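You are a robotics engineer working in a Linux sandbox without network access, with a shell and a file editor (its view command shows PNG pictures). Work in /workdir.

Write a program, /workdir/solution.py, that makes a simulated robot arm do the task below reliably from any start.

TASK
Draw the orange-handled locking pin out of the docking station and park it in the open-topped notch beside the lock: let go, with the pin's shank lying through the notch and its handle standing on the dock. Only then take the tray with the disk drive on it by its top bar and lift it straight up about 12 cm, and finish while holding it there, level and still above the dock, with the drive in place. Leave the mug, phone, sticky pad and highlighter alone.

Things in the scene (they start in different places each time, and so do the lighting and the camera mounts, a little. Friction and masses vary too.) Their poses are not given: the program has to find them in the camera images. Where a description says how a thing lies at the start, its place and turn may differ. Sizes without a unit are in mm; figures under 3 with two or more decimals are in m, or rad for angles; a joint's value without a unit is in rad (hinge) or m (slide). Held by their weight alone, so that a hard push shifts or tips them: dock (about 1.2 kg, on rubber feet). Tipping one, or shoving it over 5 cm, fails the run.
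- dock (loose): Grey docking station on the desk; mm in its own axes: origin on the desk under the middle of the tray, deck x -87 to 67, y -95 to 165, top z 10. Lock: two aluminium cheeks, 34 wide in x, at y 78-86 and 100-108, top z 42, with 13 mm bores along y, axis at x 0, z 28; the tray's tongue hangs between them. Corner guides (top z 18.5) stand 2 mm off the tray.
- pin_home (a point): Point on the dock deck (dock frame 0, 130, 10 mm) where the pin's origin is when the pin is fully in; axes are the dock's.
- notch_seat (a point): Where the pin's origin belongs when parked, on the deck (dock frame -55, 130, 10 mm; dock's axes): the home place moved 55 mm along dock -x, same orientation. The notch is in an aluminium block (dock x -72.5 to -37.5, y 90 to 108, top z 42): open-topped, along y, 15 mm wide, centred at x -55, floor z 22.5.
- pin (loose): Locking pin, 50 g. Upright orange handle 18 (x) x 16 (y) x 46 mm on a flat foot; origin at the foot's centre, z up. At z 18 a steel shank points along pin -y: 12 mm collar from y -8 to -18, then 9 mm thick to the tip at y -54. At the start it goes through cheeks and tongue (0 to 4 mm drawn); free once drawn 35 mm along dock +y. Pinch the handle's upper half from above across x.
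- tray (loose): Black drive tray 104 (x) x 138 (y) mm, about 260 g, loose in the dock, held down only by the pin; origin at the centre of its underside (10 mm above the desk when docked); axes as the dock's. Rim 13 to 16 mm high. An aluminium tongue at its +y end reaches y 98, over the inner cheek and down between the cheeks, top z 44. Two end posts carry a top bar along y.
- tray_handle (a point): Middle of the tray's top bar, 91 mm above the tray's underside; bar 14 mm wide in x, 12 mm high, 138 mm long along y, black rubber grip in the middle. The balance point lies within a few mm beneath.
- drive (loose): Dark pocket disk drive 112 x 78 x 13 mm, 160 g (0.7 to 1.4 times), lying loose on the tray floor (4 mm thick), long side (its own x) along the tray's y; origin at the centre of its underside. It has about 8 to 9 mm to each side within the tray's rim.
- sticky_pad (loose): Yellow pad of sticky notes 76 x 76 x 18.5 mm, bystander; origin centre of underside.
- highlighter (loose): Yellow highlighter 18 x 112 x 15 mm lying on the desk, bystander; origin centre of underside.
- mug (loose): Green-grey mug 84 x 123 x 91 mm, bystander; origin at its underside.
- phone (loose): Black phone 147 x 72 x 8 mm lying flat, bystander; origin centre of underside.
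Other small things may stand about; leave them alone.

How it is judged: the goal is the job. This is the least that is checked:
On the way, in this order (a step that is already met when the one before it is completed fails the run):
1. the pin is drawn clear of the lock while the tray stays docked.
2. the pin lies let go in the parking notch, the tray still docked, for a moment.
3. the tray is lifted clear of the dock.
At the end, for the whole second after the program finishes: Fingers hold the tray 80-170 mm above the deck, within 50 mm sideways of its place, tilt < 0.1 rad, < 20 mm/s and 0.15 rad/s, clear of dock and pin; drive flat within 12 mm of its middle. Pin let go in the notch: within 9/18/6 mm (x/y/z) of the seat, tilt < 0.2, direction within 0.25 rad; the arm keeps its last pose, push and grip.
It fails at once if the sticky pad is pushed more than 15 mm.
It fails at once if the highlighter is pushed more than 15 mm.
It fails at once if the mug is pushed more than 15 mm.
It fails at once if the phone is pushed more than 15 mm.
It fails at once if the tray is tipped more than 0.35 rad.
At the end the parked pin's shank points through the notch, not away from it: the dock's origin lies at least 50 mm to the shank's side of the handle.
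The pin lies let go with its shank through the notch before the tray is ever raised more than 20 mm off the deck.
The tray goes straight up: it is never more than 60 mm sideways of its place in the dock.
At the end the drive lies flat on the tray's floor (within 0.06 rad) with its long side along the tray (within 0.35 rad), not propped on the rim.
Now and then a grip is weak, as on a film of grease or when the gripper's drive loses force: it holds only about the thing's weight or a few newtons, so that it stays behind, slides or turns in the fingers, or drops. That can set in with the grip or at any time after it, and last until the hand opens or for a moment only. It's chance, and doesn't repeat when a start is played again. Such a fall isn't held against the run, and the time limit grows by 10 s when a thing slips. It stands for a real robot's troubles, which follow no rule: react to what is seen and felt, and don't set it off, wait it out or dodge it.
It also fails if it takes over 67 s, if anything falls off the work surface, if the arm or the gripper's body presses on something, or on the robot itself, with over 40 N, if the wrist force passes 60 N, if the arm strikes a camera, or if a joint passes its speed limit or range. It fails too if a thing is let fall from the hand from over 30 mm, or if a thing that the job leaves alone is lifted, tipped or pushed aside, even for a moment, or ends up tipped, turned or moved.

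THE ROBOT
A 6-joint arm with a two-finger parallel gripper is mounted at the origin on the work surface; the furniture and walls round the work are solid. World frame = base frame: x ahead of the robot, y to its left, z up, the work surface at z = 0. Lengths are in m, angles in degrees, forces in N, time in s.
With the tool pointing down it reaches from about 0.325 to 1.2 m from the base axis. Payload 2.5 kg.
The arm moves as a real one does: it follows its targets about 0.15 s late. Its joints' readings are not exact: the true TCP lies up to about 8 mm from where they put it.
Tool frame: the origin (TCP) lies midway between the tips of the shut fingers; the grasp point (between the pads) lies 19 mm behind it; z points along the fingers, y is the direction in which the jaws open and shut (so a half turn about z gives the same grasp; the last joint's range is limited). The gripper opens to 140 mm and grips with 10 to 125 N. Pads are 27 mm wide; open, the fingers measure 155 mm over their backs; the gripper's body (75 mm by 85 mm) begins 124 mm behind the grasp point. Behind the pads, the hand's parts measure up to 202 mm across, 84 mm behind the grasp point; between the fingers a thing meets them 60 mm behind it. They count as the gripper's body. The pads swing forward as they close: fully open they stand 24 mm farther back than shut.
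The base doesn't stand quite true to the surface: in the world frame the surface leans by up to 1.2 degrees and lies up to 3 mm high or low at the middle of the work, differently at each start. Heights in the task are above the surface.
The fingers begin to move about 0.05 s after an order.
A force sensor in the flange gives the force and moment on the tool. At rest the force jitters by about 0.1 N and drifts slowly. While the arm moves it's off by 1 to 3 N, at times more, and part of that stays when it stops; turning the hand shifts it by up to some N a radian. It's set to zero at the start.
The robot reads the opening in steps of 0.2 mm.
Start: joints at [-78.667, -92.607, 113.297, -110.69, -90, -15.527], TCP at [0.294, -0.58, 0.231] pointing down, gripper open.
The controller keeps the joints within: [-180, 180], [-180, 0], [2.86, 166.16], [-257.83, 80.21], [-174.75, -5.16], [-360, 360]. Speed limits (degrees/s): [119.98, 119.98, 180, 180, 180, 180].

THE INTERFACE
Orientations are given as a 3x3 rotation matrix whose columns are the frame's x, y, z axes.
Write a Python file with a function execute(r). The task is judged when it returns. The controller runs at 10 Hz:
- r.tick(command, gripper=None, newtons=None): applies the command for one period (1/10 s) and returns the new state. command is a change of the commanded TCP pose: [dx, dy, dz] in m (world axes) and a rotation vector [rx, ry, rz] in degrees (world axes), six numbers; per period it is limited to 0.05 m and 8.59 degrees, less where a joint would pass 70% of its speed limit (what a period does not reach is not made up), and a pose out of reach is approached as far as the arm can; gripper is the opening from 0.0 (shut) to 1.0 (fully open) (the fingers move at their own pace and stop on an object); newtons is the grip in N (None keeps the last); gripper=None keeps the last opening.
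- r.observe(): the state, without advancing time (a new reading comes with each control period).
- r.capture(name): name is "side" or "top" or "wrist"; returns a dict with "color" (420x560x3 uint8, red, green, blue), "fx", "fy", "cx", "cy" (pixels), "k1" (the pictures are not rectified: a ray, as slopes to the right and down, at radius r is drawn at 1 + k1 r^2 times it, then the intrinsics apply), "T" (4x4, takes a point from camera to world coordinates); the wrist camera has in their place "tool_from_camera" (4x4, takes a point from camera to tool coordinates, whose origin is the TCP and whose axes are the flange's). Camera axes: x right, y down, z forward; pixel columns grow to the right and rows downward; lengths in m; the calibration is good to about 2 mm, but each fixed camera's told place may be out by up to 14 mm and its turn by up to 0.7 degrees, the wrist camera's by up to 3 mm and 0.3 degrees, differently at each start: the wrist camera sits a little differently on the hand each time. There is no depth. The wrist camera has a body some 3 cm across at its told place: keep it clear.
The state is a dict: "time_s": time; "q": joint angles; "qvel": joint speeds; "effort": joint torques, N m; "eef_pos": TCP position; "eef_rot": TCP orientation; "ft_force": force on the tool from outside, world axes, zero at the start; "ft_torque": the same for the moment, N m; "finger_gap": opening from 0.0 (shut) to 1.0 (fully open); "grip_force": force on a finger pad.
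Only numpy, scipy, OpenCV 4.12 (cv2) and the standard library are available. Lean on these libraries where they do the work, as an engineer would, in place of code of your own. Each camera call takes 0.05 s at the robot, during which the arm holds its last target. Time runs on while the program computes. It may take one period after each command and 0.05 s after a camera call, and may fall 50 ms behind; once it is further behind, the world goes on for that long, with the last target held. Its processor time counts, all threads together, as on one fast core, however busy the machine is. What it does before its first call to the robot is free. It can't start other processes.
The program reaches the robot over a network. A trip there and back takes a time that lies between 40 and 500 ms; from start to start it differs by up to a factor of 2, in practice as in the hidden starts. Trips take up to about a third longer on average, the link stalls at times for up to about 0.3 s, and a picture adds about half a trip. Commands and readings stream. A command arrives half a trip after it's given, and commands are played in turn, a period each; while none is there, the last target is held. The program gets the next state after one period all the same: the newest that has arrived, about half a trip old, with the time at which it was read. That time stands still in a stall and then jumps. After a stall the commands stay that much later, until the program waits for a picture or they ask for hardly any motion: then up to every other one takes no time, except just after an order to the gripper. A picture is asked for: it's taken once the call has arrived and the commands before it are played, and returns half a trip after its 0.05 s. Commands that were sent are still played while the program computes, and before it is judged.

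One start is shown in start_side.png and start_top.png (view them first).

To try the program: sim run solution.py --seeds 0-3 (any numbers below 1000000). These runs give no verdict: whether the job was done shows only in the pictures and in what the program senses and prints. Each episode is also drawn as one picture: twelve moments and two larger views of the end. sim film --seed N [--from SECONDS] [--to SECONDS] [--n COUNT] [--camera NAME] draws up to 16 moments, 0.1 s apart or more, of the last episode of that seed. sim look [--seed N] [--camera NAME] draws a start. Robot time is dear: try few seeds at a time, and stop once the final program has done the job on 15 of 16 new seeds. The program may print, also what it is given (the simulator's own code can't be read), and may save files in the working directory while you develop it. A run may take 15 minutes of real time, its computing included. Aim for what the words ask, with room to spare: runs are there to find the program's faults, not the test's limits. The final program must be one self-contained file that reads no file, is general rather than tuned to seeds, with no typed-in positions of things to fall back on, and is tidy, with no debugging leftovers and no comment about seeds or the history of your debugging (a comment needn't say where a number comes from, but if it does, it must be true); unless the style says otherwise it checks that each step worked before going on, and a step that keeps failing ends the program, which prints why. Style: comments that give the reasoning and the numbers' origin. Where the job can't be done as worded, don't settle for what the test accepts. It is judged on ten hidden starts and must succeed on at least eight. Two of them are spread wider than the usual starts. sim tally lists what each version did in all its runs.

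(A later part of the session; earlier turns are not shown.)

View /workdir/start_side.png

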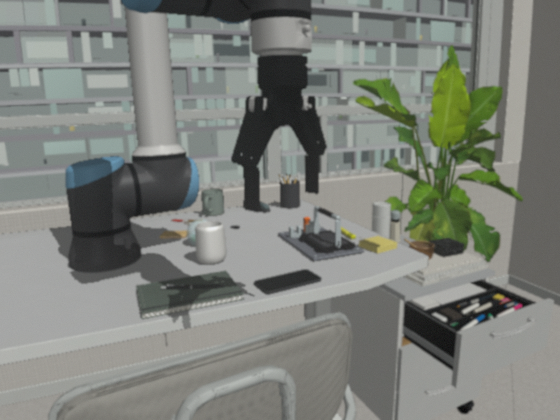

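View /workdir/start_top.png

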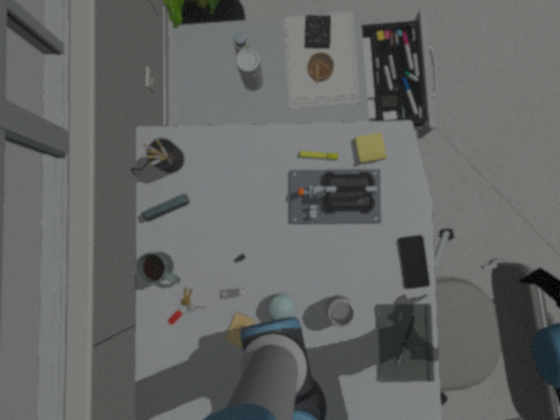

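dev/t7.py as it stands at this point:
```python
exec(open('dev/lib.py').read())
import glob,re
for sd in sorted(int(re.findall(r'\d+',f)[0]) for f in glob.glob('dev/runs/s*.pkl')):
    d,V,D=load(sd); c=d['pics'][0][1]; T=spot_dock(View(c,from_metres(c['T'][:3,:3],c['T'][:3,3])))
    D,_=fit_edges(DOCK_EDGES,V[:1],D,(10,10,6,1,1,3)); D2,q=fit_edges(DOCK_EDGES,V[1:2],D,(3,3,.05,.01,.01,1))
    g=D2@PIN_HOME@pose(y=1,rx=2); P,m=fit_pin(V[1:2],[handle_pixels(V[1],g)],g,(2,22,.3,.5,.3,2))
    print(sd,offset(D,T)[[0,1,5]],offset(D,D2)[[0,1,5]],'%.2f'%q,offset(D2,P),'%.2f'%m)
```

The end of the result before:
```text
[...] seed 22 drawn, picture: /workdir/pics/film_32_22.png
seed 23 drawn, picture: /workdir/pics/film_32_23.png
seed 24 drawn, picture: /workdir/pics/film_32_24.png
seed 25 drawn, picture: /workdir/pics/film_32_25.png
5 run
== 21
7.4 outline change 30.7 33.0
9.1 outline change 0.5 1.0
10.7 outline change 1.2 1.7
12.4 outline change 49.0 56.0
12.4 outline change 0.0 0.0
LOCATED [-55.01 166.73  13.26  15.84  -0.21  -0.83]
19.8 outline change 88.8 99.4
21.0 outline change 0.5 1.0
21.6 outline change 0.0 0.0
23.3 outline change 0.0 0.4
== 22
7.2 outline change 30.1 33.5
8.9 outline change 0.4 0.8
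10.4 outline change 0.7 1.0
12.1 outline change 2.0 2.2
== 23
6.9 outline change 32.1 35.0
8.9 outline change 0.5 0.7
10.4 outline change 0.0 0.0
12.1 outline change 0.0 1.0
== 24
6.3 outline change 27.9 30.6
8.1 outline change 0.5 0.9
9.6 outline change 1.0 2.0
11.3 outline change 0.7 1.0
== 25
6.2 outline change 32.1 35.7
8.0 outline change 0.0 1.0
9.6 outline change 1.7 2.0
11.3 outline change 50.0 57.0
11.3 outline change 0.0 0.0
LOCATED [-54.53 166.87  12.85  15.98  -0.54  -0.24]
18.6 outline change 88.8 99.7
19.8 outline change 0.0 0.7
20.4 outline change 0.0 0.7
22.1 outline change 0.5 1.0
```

```bash
cd /workdir; python3 - <<'E'
exec(open('dev/lib.py').read())
for sd in (21,22):
    d,V,D=load(sd)
    for c,g,n,s in d['ticks']:
        if norm(s['ft_force'])>9: print(sd,s['time_s'],offset(D,from_metres(s['eef_rot'],s['eef_pos']))[:3],s['ft_force'],round(s['finger_gap']*140,1))
E
awk 'length>100{print FILENAME": "FNR}' solution.py; wc -l solution.py; sed -n '105,165p;290,900p' solution.py
```

View /workdir/pics/film_32_24.png

```text
21 23.5917 [-54.83 131.7   35.42] [-1.44  0.96  9.67] 16.6
21 23.7 [-54.42 131.69  35.33] [-2.83  1.35 13.9 ] 16.6
21 23.8 [-54.33 131.69  35.32] [-3.54  1.77 15.94] 16.6
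22 12.425 [-54.93 131.01  35.36] [-3.48  2.2  11.85] 16.8
22 12.525 [-54.54 130.76  35.31] [-4.42  2.69 16.1 ] 16.8
22 12.625 [-54.48 130.72  35.27] [-5.16  2.58 17.49] 16.8
22 20.7 [ -0.1   -0.42 163.71] [  1.1   -0.25 -15.97] 13.2
solution.py: 627
849 solution.py
    *[disc(x, y, 11.4, 4.1, LIGHT) for x in (-75, 55) for y in (-80.2, 150.2)],
    # The outer cheek's top, without the stretch above the light shank.
    sides(17, 101, 107, 42, LIGHT, 3),
    line((16, 108), (8, 108), 42, LIGHT, 3), line((-8, 108), (-16, 108), 42, LIGHT, 3),
    # The tops of the notch's walls, less 0.3 for their rounded edges.
    rectangle(-72.2, -62.8, 90.3, 107.7, 42, LIGHT, corner=2, step=5),
    rectangle(-47.2, -37.8, 90.3, 107.7, 42, LIGHT, corner=2, step=5)])

TRAY_EDGES = np.vstack([
    # The rim, where the corner guides, the bar and the tongue leave it clear.
    sides(52, -35, 35, 11, DARK, 5),
    line((-50, -69), (-16, -69), 13, DARK, 4), line((16, -69), (50, -69), 13, DARK, 4),
    line((50, 69), (16, 69), 13, DARK), line((-16, 69), (-50, 69), 13, DARK),
    # The bar's bare ends, and the ends of its rubber grip (measured).
    sides(7, -64, -42, 92, LIGHT), sides(7, 42, 54, 92, LIGHT, 4),
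    line((-4, -40), (4, -40), 97, DARK, 1.5), line((4, 39.3), (-4, 39.3), 97, DARK, 1.5)])

# The drive's top in the tray's axes, less 1 for its rounded edge: the half that the
# camera sees of a held tray, on either side of the bar.
DRIVE_EDGES = np.vstack([
    sides(38, -47, 10, 16.5, LIGHT),
    line((-30, -55), (-14, -55), 16.5, LIGHT, 4), line((16, -55), (30, -55), 16.5, LIGHT, 4)])

# The ends of the fully open pads, in tool axes: 140 apart, 27 wide, 24 behind the TCP.
# The camera sees them from -z, which swaps left and right: hence LIGHT for black pads.
FINGERTIP_EDGES = np.vstack([
    line((12, -70), (-11, -70), -24, LIGHT, 3), line((-11, 70), (12, 70), -24, LIGHT, 3),
    line((13.5, -75), (13.5, -71), -24, LIGHT, 1), line((13.5, 71), (13.5, 75), -24, LIGHT, 1)])

# The pin's 18 x 16 x 46 handle is a smaller box grown by its corner radius (measured).
HANDLE_ROUNDING = 2.5
HANDLE_MIDDLE = pose(z=23)
HANDLE_CORE = (np.array([[x, y, z] for x in (-1, 1) for y in (-1, 1) for z in (-1, 1)])
               * (np.array([9, 8, 23]) - HANDLE_ROUNDING))
SHANK_TIP = (0, -54, 18)
# A convex outline is described by how far it reaches in each of these picture directions.
COMPASS = np.array([[np.cos(a), np.sin(a)] for a in np.radians(np.arange(0, 360, 15))])

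# Places in the dock's axes.
TRAY_HOME = pose(0, 0, 10)
PIN_HOME = pose(0, 130, 10)
PIN_SEAT = pose(-55, 130, 10)
DRAW = 38    # the pin is free at 35; much farther, and a slip would drop it off the deck
LIFT = 120

# The hand in a thing's axes: pointing down, jaws across x, and the camera on the -y
# side, from where it sees the shank, the lock and the notch past the fingers.
DOWN = np.array([[0, -1, 0, 0], [-1, 0, 0, 0], [0, 0, -1, 0], [0, 0, 0, 1.0]])
PIN_GRIP = pose(z=24) @ DOWN     # the pads cover the handle's upper half
TRAY_GRIP = pose(z=67) @ DOWN    # the bar is 24 up the pads, so it can slide before it drops
BAR = pose(z=91)                 # the bar's middle in the tray's axes
FULL_GAP = 140
PIN_GAP, TRAY_GAP = 44, 50       # openings on the way in: over 10 to spare each side
EMPTY_GAP = 7                    # half the bar's width: fingers shut further hold nothing
PIN_NEWTONS = 25                 # ample for 50 g, yet light, so that a jammed pin gives way
TRAY_NEWTONS = 80                # firm, as only friction keeps the tray from swinging
OVER_BAR = 135                   # fingertip height that clears the docked tray's bar (107)
ATTEMPTS = 5                     # about as many as the time limit has room for
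TRUE_FIT = 0.6                   # share of its edges a fit must meet; good ones meet about 0.9


    gx, gy, width = gx / size, gy / size, 2 * span + 1
    best_score, best = -np.inf, guesses[0]
    for T in guesses:
        _, middle, _, normal = view.trace(edges, T)
        votes = np.zeros((width, width), np.float32)
        for (u, v), (nx, ny) in zip(np.rint(middle).astype(int), normal.astype(np.float32)):
            window = np.s_[v:v + width, u:u + width]
            votes += nx * gx[window] + ny * gy[window]
        _, score, _, where = cv2.minMaxLoc(votes)
        if score > best_score:
            centre = apply(T, edges[:, :3].mean(0))
            moved = view.at_height(view.project(centre) + where - span, centre[2])
            best_score, best = score, pose(*(moved - centre)) @ T
    return best


def spot_dock(view):
    """The dock's rough pose in the top picture, or None.

    It is the orange patch that has, in some direction, the black tray on a lighter deck.
    """
    x, y = (g.ravel() for g in np.meshgrid(np.arange(-82, 63, 8.0), np.arange(-90, 161, 8.0)))
    x, y = x[abs(x) > 14], y[abs(x) > 14]    # the light bar and lock are left out
    points = np.c_[x, y - PIN_HOME[1, 3], np.zeros_like(x)]
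    pattern = np.where((abs(x) < 52) & (abs(y) < 69), 0.0, 1.0)
    pattern = (pattern - pattern.mean()) / pattern.std()
    turns = np.arange(-180, 180, 2.0)
    turned = np.array([apply(pose(rz=turn), points) for turn in turns])
    best_score, best = 0.5, None    # the dock correlates at about 0.8 in top pictures
    for patch in view.orange_patches(join=1, least=8):
        if len(patch) > 250:        # the handle covers some 50 pixels
            continue
        px, py, _ = view.at_height(patch.mean(0), 50)
        grey = view.sample(view.project(turned + [px, py, 20]))
        scores = (grey * pattern).mean(1) / (grey.std(1) + 2)
        if scores.max() > best_score:
            best_score = scores.max()
            best = pose(px, py, rz=turns[scores.argmax()]) @ pose(y=-PIN_HOME[1, 3])
    return best


def handle_pixels(view, pin):
    """The orange patch that is nearest to the handle of a pin at this pose."""
    patches = view.orange_patches(join=7, least=200)    # joined over the handle's dark ribs
    if not patches:
        raise Setback("the pin's handle is not in sight")
    expected = view.project((pin @ HANDLE_MIDDLE)[:3, 3])
    return min(patches, key=lambda patch: norm(patch.mean(0) - expected))


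def outline_of(patch):
    return (patch @ COMPASS.T).max(0) + 0.3    # it lies just outside the pixels' centres


def fit_pin(views, patches, guess, spread):
    """Fit the handle to its orange patches.  Returns the pin's pose and the mean miss in pixels."""
    spread, outlines = np.array(spread, float), [outline_of(patch) for patch in patches]
    middle = guess @ HANDLE_MIDDLE

    def cost(x):
        core = apply(middle @ pose(*x), HANDLE_CORE)
        return np.concatenate([
            (view.project(core) @ COMPASS.T + HANDLE_ROUNDING * view.scale(core)).max(0) - outline
            for view, outline in zip(views, outlines)] + [x / spread])

    result = least_squares(cost, np.zeros(6), loss="soft_l1", x_scale=spread, ftol=1e-3)
    return middle @ pose(*result.x) @ inv(HANDLE_MIDDLE), abs(result.fun[:-6]).mean()


def shank_evidence(view, patch, pin):
    """How well the picture bears out a shank where this pose puts it; more is better."""
    # The shank's two silhouette edges should show, light on the inside.
    eye = apply(inv(pin), view.camera[:3, 3]) - SHANK_TIP
    x, z = 4.5 * np.array([eye[2], -eye[0]]) / np.hypot(eye[0], eye[2])
    edges = np.vstack([line((x, -52), (x, -20), 18 + z, LIGHT, 4),
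                       line((-x, -20), (-x, -52), 18 - z, LIGHT, 4)])
    shown = len(match_edges(view, edges, pin, 3)[0]) / len(edges)
    # And the handle should be orange except where the shank is in front of it.
    seen, handle, shank = (np.zeros(view.grey.shape, np.uint8) for _ in range(3))
    seen[patch[:, 1], patch[:, 0]] = 1
    cv2.fillConvexPoly(handle, cv2.convexHull(patch.astype(np.int32)), 1)
    if eye[1] < 46:    # the camera is before the face that carries the shank
        ends = apply(pin, [(0, -8, 18), SHANK_TIP])
        root, tip = np.rint(view.project(ends)).astype(int).tolist()
        cv2.line(shank, root, tip, 1, int(11 * view.scale(ends).mean()))
    wrong = (seen == shank)[handle > 0].mean()
    return shown - 4 * wrong    # the shank hides up to a quarter of the handle


def locate_pin(views, last, dock):
    """The pose of a pin that stands or leans anywhere, from two views side by side."""
    patches = [handle_pixels(view, last) for view in views]
    middle = np.mean([view.at_height(patch.mean(0), dock[2, 3] + 20)
                      for view, patch in zip(views, patches)], axis=0)
    place = dock @ pose(*apply(inv(dock), middle))
    standing = (20, 20, 20, 20, 20, 20)
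    lying = (20, 20, 20, 1, 30, 1)    # flat on a face, so it can only turn about the vertical
    starts = [(pose(rz=turn), standing) for turn in (0, 45)]
    starts += [(pose(rz=turn) @ pose(rx=-90), lying) for turn in (0, 60, 120)]
    fits = [fit_pin(views, patches, place @ turn @ inv(HANDLE_MIDDLE), spread)
            for turn, spread in starts]
    # It cannot rest half tipped over, however well that may fit.
    fits = [fit for fit in fits if not 5 < abs(tilt(dock, fit[0]) - 90) < 55]
    pin, miss = min(fits, key=lambda fit: fit[1], default=(last, np.inf))
    if miss > 1.3:    # a true fit misses by about half a pixel
        raise Setback("the pin's pose could not be made out")
    if tilt(dock, pin) > 35:
        # Righting it takes a hand leant so far over that the wrist can strike the arm.
        raise Failure("the pin has fallen over and cannot safely be stood up")
    # The outline is much the same after each quarter turn; the shank decides.
    return max((pin @ pose(rz=turn) for turn in (0, 90, 180, 270)),
               key=lambda T: sum(shank_evidence(v, p, T) for v, p in zip(views, patches)))


# ---------------------------------------------------------------- moving

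class Arm:
    """The robot, commanded by absolute poses in mm."""

    def __init__(self, r):
        self.r, self.state = r, r.observe()
        self.target = self.tool
        self.mount_fix = np.eye(4)    # corrects the wrist camera's told place
        self.last_view = None

    @property
    def tool(self):
        return from_metres(self.state["eef_rot"], self.state["eef_pos"])

    @property
    def gap(self):
        return max(0.0, self.state["finger_gap"]) * FULL_GAP

    @property
    def force(self):
        return np.array(self.state["ft_force"])

    def tick(self, target, gap=None, newtons=None):
        shift = (target[:3, 3] - self.target[:3, 3]) / 1000
        turn = Rotation.from_matrix(target[:3, :3] @ self.target[:3, :3].T).as_rotvec(degrees=True)
        opening = None if gap is None else gap / FULL_GAP
        self.state = self.r.tick(np.r_[shift, turn], gripper=opening, newtons=newtons)
        self.target = target

    def hold(self, ticks, watch=None):
        for _ in range(ticks):
            self.tick(self.target)
            if watch:
                watch()

    def move(self, goal, speed, gap=None, watch=None):
        """Go straight to goal, easing in and out; `watch` may break off by raising.

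        The top speeds (`speed` in mm/s, 60 degrees/s) are chosen well under those at
        which the controller trims commands, so that they add up to the goal.
        """
        start, change = self.target, offset(self.target, goal)
        seconds = 1.5 * max(norm(change[:3]) / speed, norm(change[3:]) / 60)
        ticks = max(2, int(np.ceil(10 * seconds)))
        for u in np.arange(1, ticks + 1) / ticks:
            self.tick(start @ pose(*(change * u * u * (3 - 2 * u))), gap)
            gap = None
            if watch:
                watch()

    def settle(self):
        """Wait until the arm, which lags, is reported at rest at its target."""
        for _ in range(15):
            last, last_time = self.tool, self.state["time_s"]
            self.hold(1)
            # A stalled link repeats its last state, which must not pass for standing still.
            still = self.state["time_s"] > last_time + 0.05 and near(last, self.tool, 0.4, 0.1)
            # The arm gives about 0.1 mm per newton (measured), so it may stop a little short.
            if still and norm(offset(self.target, self.tool)[:3]) < 1.2:
                return
        if still:    # it is held back, or a command was trimmed after all
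            self.target = self.tool

    def set_fingers(self, gap, newtons=None):
        """Order an opening and wait until the fingers have reached it or stopped on a thing."""
        self.tick(self.target, gap, newtons)
        for _ in range(20):
            last_gap, last_time = self.gap, self.state["time_s"]
            self.hold(1)
            stopped = self.state["time_s"] > last_time and abs(self.gap - last_gap) < 0.3
            gripping = self.gap > gap and self.state["grip_force"] > 0.5
            if abs(self.gap - gap) < 1 or (stopped and gripping):
                return

    def grasp(self, grip, gap, width, newtons):
        """Go in along the fingers to this pose and shut them on a thing of this width."""
        self.move(grip @ pose(z=-45), 200, gap=gap)
        blocked = self.force_guard(10)
        self.move(grip, 70, watch=blocked)
        self.hold(2, blocked)    # the arm is still catching up
        self.settle()
        self.set_fingers(0, newtons)
        # The pads give: the opening reads up to 4 short under a hard squeeze (measured).
        if not width - 6 < self.gap < width + 3:
            raise Setback("the fingers shut to %.0f mm on a %d mm part" % (self.gap, width))

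    def force_guard(self, limit):
        """A watch that breaks off a move when the force has changed by `limit` from now."""
        rest = self.force

        def watch():
            push = norm(self.force - rest)
            if push > limit:
                self.move(self.tool, 400)    # take back the commands it has not yet followed
                raise Setback("the hand met a force of %.0f N" % push)
        return watch

    def wrist_view(self, shot):
        told = np.asarray(shot["tool_from_camera"])
        camera = self.tool @ self.mount_fix @ from_metres(told[:3, :3], told[:3, 3])
        return View(shot, camera, self.tool, self.gap)

    def look(self):
        """A wrist picture, taken at rest so that the hand's pose belongs to it."""
        self.settle()
        shot = self.r.capture("wrist")
        self.state = self.r.observe()
        self.last_view = self.wrist_view(shot)
        return self.last_view

    def look_from_top(self):
        shot = self.r.capture("top")
        told = np.asarray(shot["T"])
        return View(shot, from_metres(told[:3, :3], told[:3, 3]))


# ---------------------------------------------------------------- the job

class Job:
    def __init__(self, r):
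        self.arm = Arm(r)
        self.dock = None    # world poses, as last seen or carried
< truncated lines 308-312 >
...text))

    def over_dock(self, x, y, z):
        return self.dock @ pose(x, y, z) @ DOWN

    def rise_to(self, z):
        """Go straight up until the fingertips are z above the desk."""
        climb = z - offset(self.dock, self.arm.target)[2]
        if climb > 1:
            self.arm.move(pose(*(climb * self.dock[:3, 2])) @ self.arm.target, 200)

    def look(self):
        """Take a wrist picture and follow the dock in it, in case it has been nudged."""
        view = self.arm.look()
        spread = (3, 3, 0.05, 0.01, 0.01, 1)    # it can only slide on the desk
        dock, share = fit_edges(DOCK_EDGES, [view], self.dock, spread)
        if share < 0.75:
            guesses = [self.dock @ pose(rz=turn) for turn in range(-8, 9, 2)]
            guess = search_edges(DOCK_EDGES, view, guesses, 35)
            moved = fit_edges(DOCK_EDGES, [view], guess, spread)
            dock, share = max((dock, share), moved, key=lambda fit: fit[1])
        if share > TRUE_FIT:
            self.dock = dock
        return view

    # -- finding the dock

    def find_dock(self):
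        """Calibrate the wrist camera and measure the dock."""
        arm = self.arm
        for _ in range(ATTEMPTS):
            self.dock = spot_dock(arm.look_from_top())
            if self.dock is not None:
                break
        else:
            raise Failure("the dock is not to be seen in the top picture")
        # Each new try stands elsewhere, for other shadows and another backdrop to the fingers.
        for x, y in ((0, 45), (25, 60), (-25, 30)):
            arm.move(self.over_dock(x, y, 195), 400)    # the whole deck just fits the picture
            view = arm.look()
            hand, share = fit_edges(FINGERTIP_EDGES, [View(view.shot, view.camera)], view.tool,
                                    (3, 3, 3, 0.01, 0.01, 0.3), reaches=(12, 4, 2))
            if share < 0.7:
                continue
            arm.mount_fix = inv(hand) @ view.tool @ arm.mount_fix
            view = arm.wrist_view(view.shot)
            # 55 pixels are 50 mm here; the top camera and the arm may be out by 40 together.
            guesses = [self.dock @ pose(rz=turn) for turn in np.arange(-7.5, 7.6, 1.5)]
            dock = search_edges(DOCK_EDGES, view, guesses, 55)
            dock, share = fit_edges(DOCK_EDGES, [view], dock, (10, 10, 6, 1, 1, 3))
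            if share > TRUE_FIT:
                self.dock, self.pin = dock, dock @ PIN_HOME
                return
        raise Failure("the dock or the fingertips could not be made out in the pictures")

    # -- the pin

    def look_at_pin(self):
        """Look from where the fingertips clear an upright handle by 30, or else the tray's bar."""
        x, y = offset(self.dock, self.pin)[:2]
        if y < 115:
            self.rise_to(OVER_BAR)
        self.arm.move(self.over_dock(x, y + 3, OVER_BAR if y < 115 else 86), 200, gap=PIN_GAP)
        return self.look()

    def pin_lies_in(self, place, view, slack):
        """Whether the pin rests in the lock or the notch, at most `slack` out along its shank."""
        # The pin is nose-heavy, and leans about 2 degrees onto its shank in either place.
        guess = self.dock @ place @ pose(y=1, rx=2)
        patch = handle_pixels(view, guess)
        pin, miss = fit_pin([view], [patch], guess, (2, slack, 0.3, 0.5, 0.3, 2))
        x, y, _, _, _, turn = offset(self.dock @ place, pin)
        if miss > 1 or abs(x) > 5 or abs(y) > slack or abs(turn) > 9 or tilt(self.dock, pin) > 6:
            return False
        self.pin = pin
        return True

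    def find_loose_pin(self):
        """Measure the pin from two sides, since after a slip it may lean or be off the deck."""
        x, y = offset(self.dock, self.pin)[:2]
        self.rise_to(OVER_BAR)
        views = []
        for side in (-55, 55):
            self.arm.move(self.over_dock(x + side, y + 25, OVER_BAR), 300, gap=FULL_GAP)
            views.append(self.look())
        self.pin = locate_pin(views, self.pin, self.dock)

    def release_pin(self):
        # Barely open at first, so that the pin settles between the pads and cannot fall sideways.
        if 14 < self.arm.gap < 20:
            self.arm.set_fingers(20)
            self.arm.hold(2)
        self.arm.set_fingers(PIN_GAP)
        self.arm.move(self.arm.target @ pose(z=-40), 120)

    def edge_pin_inwards(self, view, patch):
        """Before a slipped pin is let go, bring it as far from the deck's edge as its tip allows."""
        arm = self.arm
        # Between flat pads it can only have slid, or swung nose down with its foot outwards.
        pin, miss = fit_pin([view], [patch], self.pin, (0.3, 5, 0.5, 10, 0.3, 0.3))
        room = apply(inv(self.dock) @ pin, SHANK_TIP)[1] - 111    # lock and notch end at 108
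        if miss < 1.5 and room > 0:
            arm.move(pose(*(-min(room, 12) * self.dock[:3, 1])) @ arm.target, 25,
                     watch=arm.force_guard(8))
            arm.settle()

    def carry_pin(self):
        """Take the standing pin, draw it if it is in the lock, and set it down in the notch."""
        arm = self.arm
        start = inv(self.dock) @ self.pin
        (x, y, z), tip = start[:3, 3], apply(start, SHANK_TIP)
        arm.grasp(self.pin @ PIN_GRIP, PIN_GAP, 18, PIN_NEWTONS)
        # The camera rides with the hand, so a firmly held pin keeps its outline.
        outline = outline_of(handle_pixels(self.look(), self.pin))

        def bring(place, speed):
            # 12 N is well over the sensor's error in motion, and under the loaded dock's weight.
            snagged = arm.force_guard(12)

            def watch():
                if arm.gap < 14:
                    raise Setback("the pin slipped out of the fingers")
                self.pin = arm.tool @ inv(PIN_GRIP)
                snagged()

            arm.move(self.dock @ place @ PIN_GRIP, speed, watch=watch)

        def check_held():
            view = self.look()
            patch = handle_pixels(view, self.pin)
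            # 3 pixels are about 1.5 mm, half the play that the notch leaves each side.
            if np.percentile(abs(outline_of(patch) - outline), 85) > 3:
                self.edge_pin_inwards(view, patch)
                raise Setback("the pin slipped in the fingers")

        if arm.state["grip_force"] < PIN_NEWTONS / 4:
            raise Setback("the grip on the pin is weak")
        if tip[1] < 110 and abs(tip[0]) < 8 and tip[2] > 20:
            # In the lock: level it, just off the deck, so that the shank runs free in the bores.
            bring(pose(0, y, 10.8), 20)
            bring(PIN_HOME @ pose(0, DRAW, 0.8), 50)
        else:
            # Loose: get it above the deck and clear of lock and notch, then turn it straight.
            bring(pose(0, max(0, 116 - tip[1]), max(2, 14 - z)) @ start, 50)
            bring(pose(x, max(y, PIN_HOME[1, 3] + DRAW), 14), 50)
        check_held()
        # The notch is open at its ends too, so the shortest way is sideways and then in
        # along it.  With the foot 2 above the deck the shank clears the notch's floor by 3.
        bring(PIN_SEAT @ pose(0, DRAW, 2), 80)
        check_held()
        bring(PIN_SEAT @ pose(0, DRAW - 2, 2), 40)    # line up on the notch as just seen
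        bring(PIN_SEAT @ pose(0, 0.5, 2), 50)
        check_held()
        bring(PIN_SEAT @ pose(0, 0.5, 0.5), 15)
        arm.settle()

    def park_pin(self):
        """Look at the pin and do what its state calls for, until it is seen parked."""
        for attempts_left in range(ATTEMPTS, -1, -1):
            try:
                view = self.look_at_pin()
                if self.pin_lies_in(PIN_SEAT, view, slack=8):    # the tip is through up to 14
                    self.say("the pin is parked")
                    return
                if not attempts_left:
                    break
                if not self.pin_lies_in(PIN_HOME, view, slack=22):    # still through a whole cheek
                    self.find_loose_pin()
                try:
                    self.carry_pin()
                finally:
                    self.release_pin()
            except Setback as setback:
                self.say(setback)
        raise Failure("the pin could not be parked in %d attempts" % ATTEMPTS)

    # -- the tray

    def find_tray(self):
        """Measure the tray from above the dock; after a drop it may sit askew on the guides."""
        self.rise_to(OVER_BAR)
        self.arm.move(self.over_dock(0, 35, 155), 250, gap=100)
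        view = self.look()
        home = self.dock @ TRAY_HOME
        tray, share = fit_edges(TRAY_EDGES, [view], home, (2, 2, 0.1, 0.05, 0.05, 1))
        if share < 0.75:
            guesses = [home @ pose(0, 0, 6, rx, ry, rz)
                       for rx in (-6, 0, 6, 12) for ry in (-6, 0, 6) for rz in range(-16, 17, 4)]
            guess = search_edges(TRAY_EDGES, view, guesses, 35)
            askew = fit_edges(TRAY_EDGES, [view], guess, (5, 5, 8, 5, 5, 5), reaches=(7, 5, 3, 2))
            tray, share = max((tray, share), askew, key=lambda fit: fit[1])
        if share < TRUE_FIT:
            raise Setback("the tray could not be made out")
        return tray

    def bar_in_hand(self):
        """Look at the held tray.  Returns the pose of its bar in tool axes."""
        view = self.arm.look()
        edges = TRAY_EDGES - np.r_[BAR[:3, 3], np.zeros(4)]
        gripped = view.tool @ inv(TRAY_GRIP) @ BAR
        # Between flat pads the tray can only slide, or swing about the bar.
        guesses = [gripped @ pose(z=-slide, rx=swing)
                   for slide in (1, 7, 13, 19) for swing in range(-12, 13, 2)]
        (bar, share), other = (
            fit_edges(edges, [view], guess, (1, 3, 6, 3, 0.3, 0.5), reaches=(4, 3, 2))
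            for guess in (view.tool @ self.bar, search_edges(edges, view, guesses, 2)))
        # The guides below can mimic a swung rim, so a new pose has to fit clearly better.
        if other[1] > share + 0.04:
            bar, share = other
        if share < TRUE_FIT or self.arm.gap < EMPTY_GAP:
            raise Setback("the tray is no longer in the fingers")
        self.bar = inv(view.tool) @ bar
        return self.bar

    def raise_tray(self, tray):
        """Grip the tray's bar, lift it, and see that it hangs level and still."""
        arm = self.arm
        arm.grasp(tray @ TRAY_GRIP, TRAY_GAP, 14, TRAY_NEWTONS)
        self.bar = inv(TRAY_GRIP) @ BAR
        first = self.bar_in_hand()
        rest = arm.target @ first
        x, y, _, _, _, turn = offset(self.dock, tray)
        goal = self.dock @ TRAY_HOME @ pose(x, y, LIFT, rz=turn) @ BAR
        # The pads press down by some 5 N as they shut, and the load weighs up to 5 N;
        # a dock that came along would add 12.
        snagged = arm.force_guard(16)

        def watch():
            if arm.gap < EMPTY_GAP or arm.state["grip_force"] < TRAY_NEWTONS / 4:
                raise Setback("the grip on the tray gave way")
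            snagged()

        try:
            # First 8 mm, at which the guides would still catch it, to see that it comes along.
            arm.move(pose(*(8 * self.dock[:3, 2])) @ arm.target, 30, watch=watch)
            bar = self.bar_in_hand()
            if not near(first, bar, 3, 2.5):
                raise Setback("the tray stayed behind")
            # A brief slip that leaves the bar well on the pads is made up for with the arm.
            for _ in range(ATTEMPTS):
                arm.move(goal @ inv(bar), 110, watch=watch)
                before = self.bar_in_hand()
                arm.hold(2, watch)
                bar = self.bar_in_hand()
                watch()
                # Two looks at a firmly held tray agree within 1 mm and 0.2 degree (measured).
                if not near(before, bar, 1.8, 1) or not near(first, bar, 14, 12):
                    break
                if near(goal, arm.tool @ bar, 8, 2):
                    return arm.tool @ bar @ inv(BAR)
            raise Setback("the tray is sliding in the fingers")
        except Setback:
            self.put_tray_back(rest)
            raise

    def put_tray_back(self, rest):
        """Lower the tray, if it is still held, until its bar is just above its pose at rest.

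        It may have slid, so each stage starts with a look.  The arm is stiff and the link
        is slow, so the last 40 mm, in which the tongue can meet the cheeks, are crept.
        """
        arm = self.arm

        def lower(bar, height, speed):
            touched = arm.force_guard(8)

            def watch():
                if arm.gap < EMPTY_GAP:
                    raise Setback("the tray has dropped")
                touched()

            arm.move(rest @ pose(z=height) @ inv(bar), speed, watch=watch)
            arm.hold(2, watch)

        with suppress(Setback):    # touching down and losing it both leave only letting go
            bar = self.bar_in_hand()
            for height, speed in ((40, 150), (18, 18), (2, 18)):
                if offset(rest, arm.target @ bar)[2] > height + 1:
                    lower(bar, height, speed)
                    bar = self.bar_in_hand()

    def check_drive(self, tray):
        """See in the last picture that the drive lies inside the rim of the held tray."""
        view = self.arm.last_view
        guesses = [tray @ pose(rz=turn) for turn in range(-9, 10, 3)]    # all the rim allows
        drive = search_edges(DRIVE_EDGES, view, guesses, 14)             # 14 pixels are 9 mm
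        _, share = fit_edges(DRIVE_EDGES, [view], drive, (2, 2, 0.1, 0.1, 0.1, 2), reaches=(3, 2))
        if share < 0.3:    # dark on dark, and an edge against the rim does not show at all
            raise Failure("the tray is held up, but the drive is not seen in place on it")

    def lift_tray(self):
        for _ in range(ATTEMPTS):
            try:
                tray = self.raise_tray(self.find_tray())
            except Setback as setback:
                self.say(setback)
                dropped = self.arm.gap < EMPTY_GAP
                self.arm.set_fingers(TRAY_GAP)
                if dropped:    # that jolts the dock, so make sure of the pin before going on
                    self.rise_to(OVER_BAR + 15)
                    self.arm.move(self.over_dock(*PIN_SEAT[:2, 3], OVER_BAR), 300)
                    self.park_pin()
                continue
            self.check_drive(tray)
            self.say("holding the tray %.0f mm above the deck, %.1f degrees from level"
                     % (offset(self.dock @ TRAY_HOME, tray)[2], tilt(self.dock, tray)))
            return
        raise Failure("the tray could not be lifted in %d attempts" % ATTEMPTS)


def execute(r):
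    cv2.setNumThreads(1)    # every thread's time counts against the clock
    job = Job(r)
    try:
        job.find_dock()
        job.park_pin()
        job.lift_tray()
    except Failure as failure:
        job.say("stopped: %s" % failure)
```

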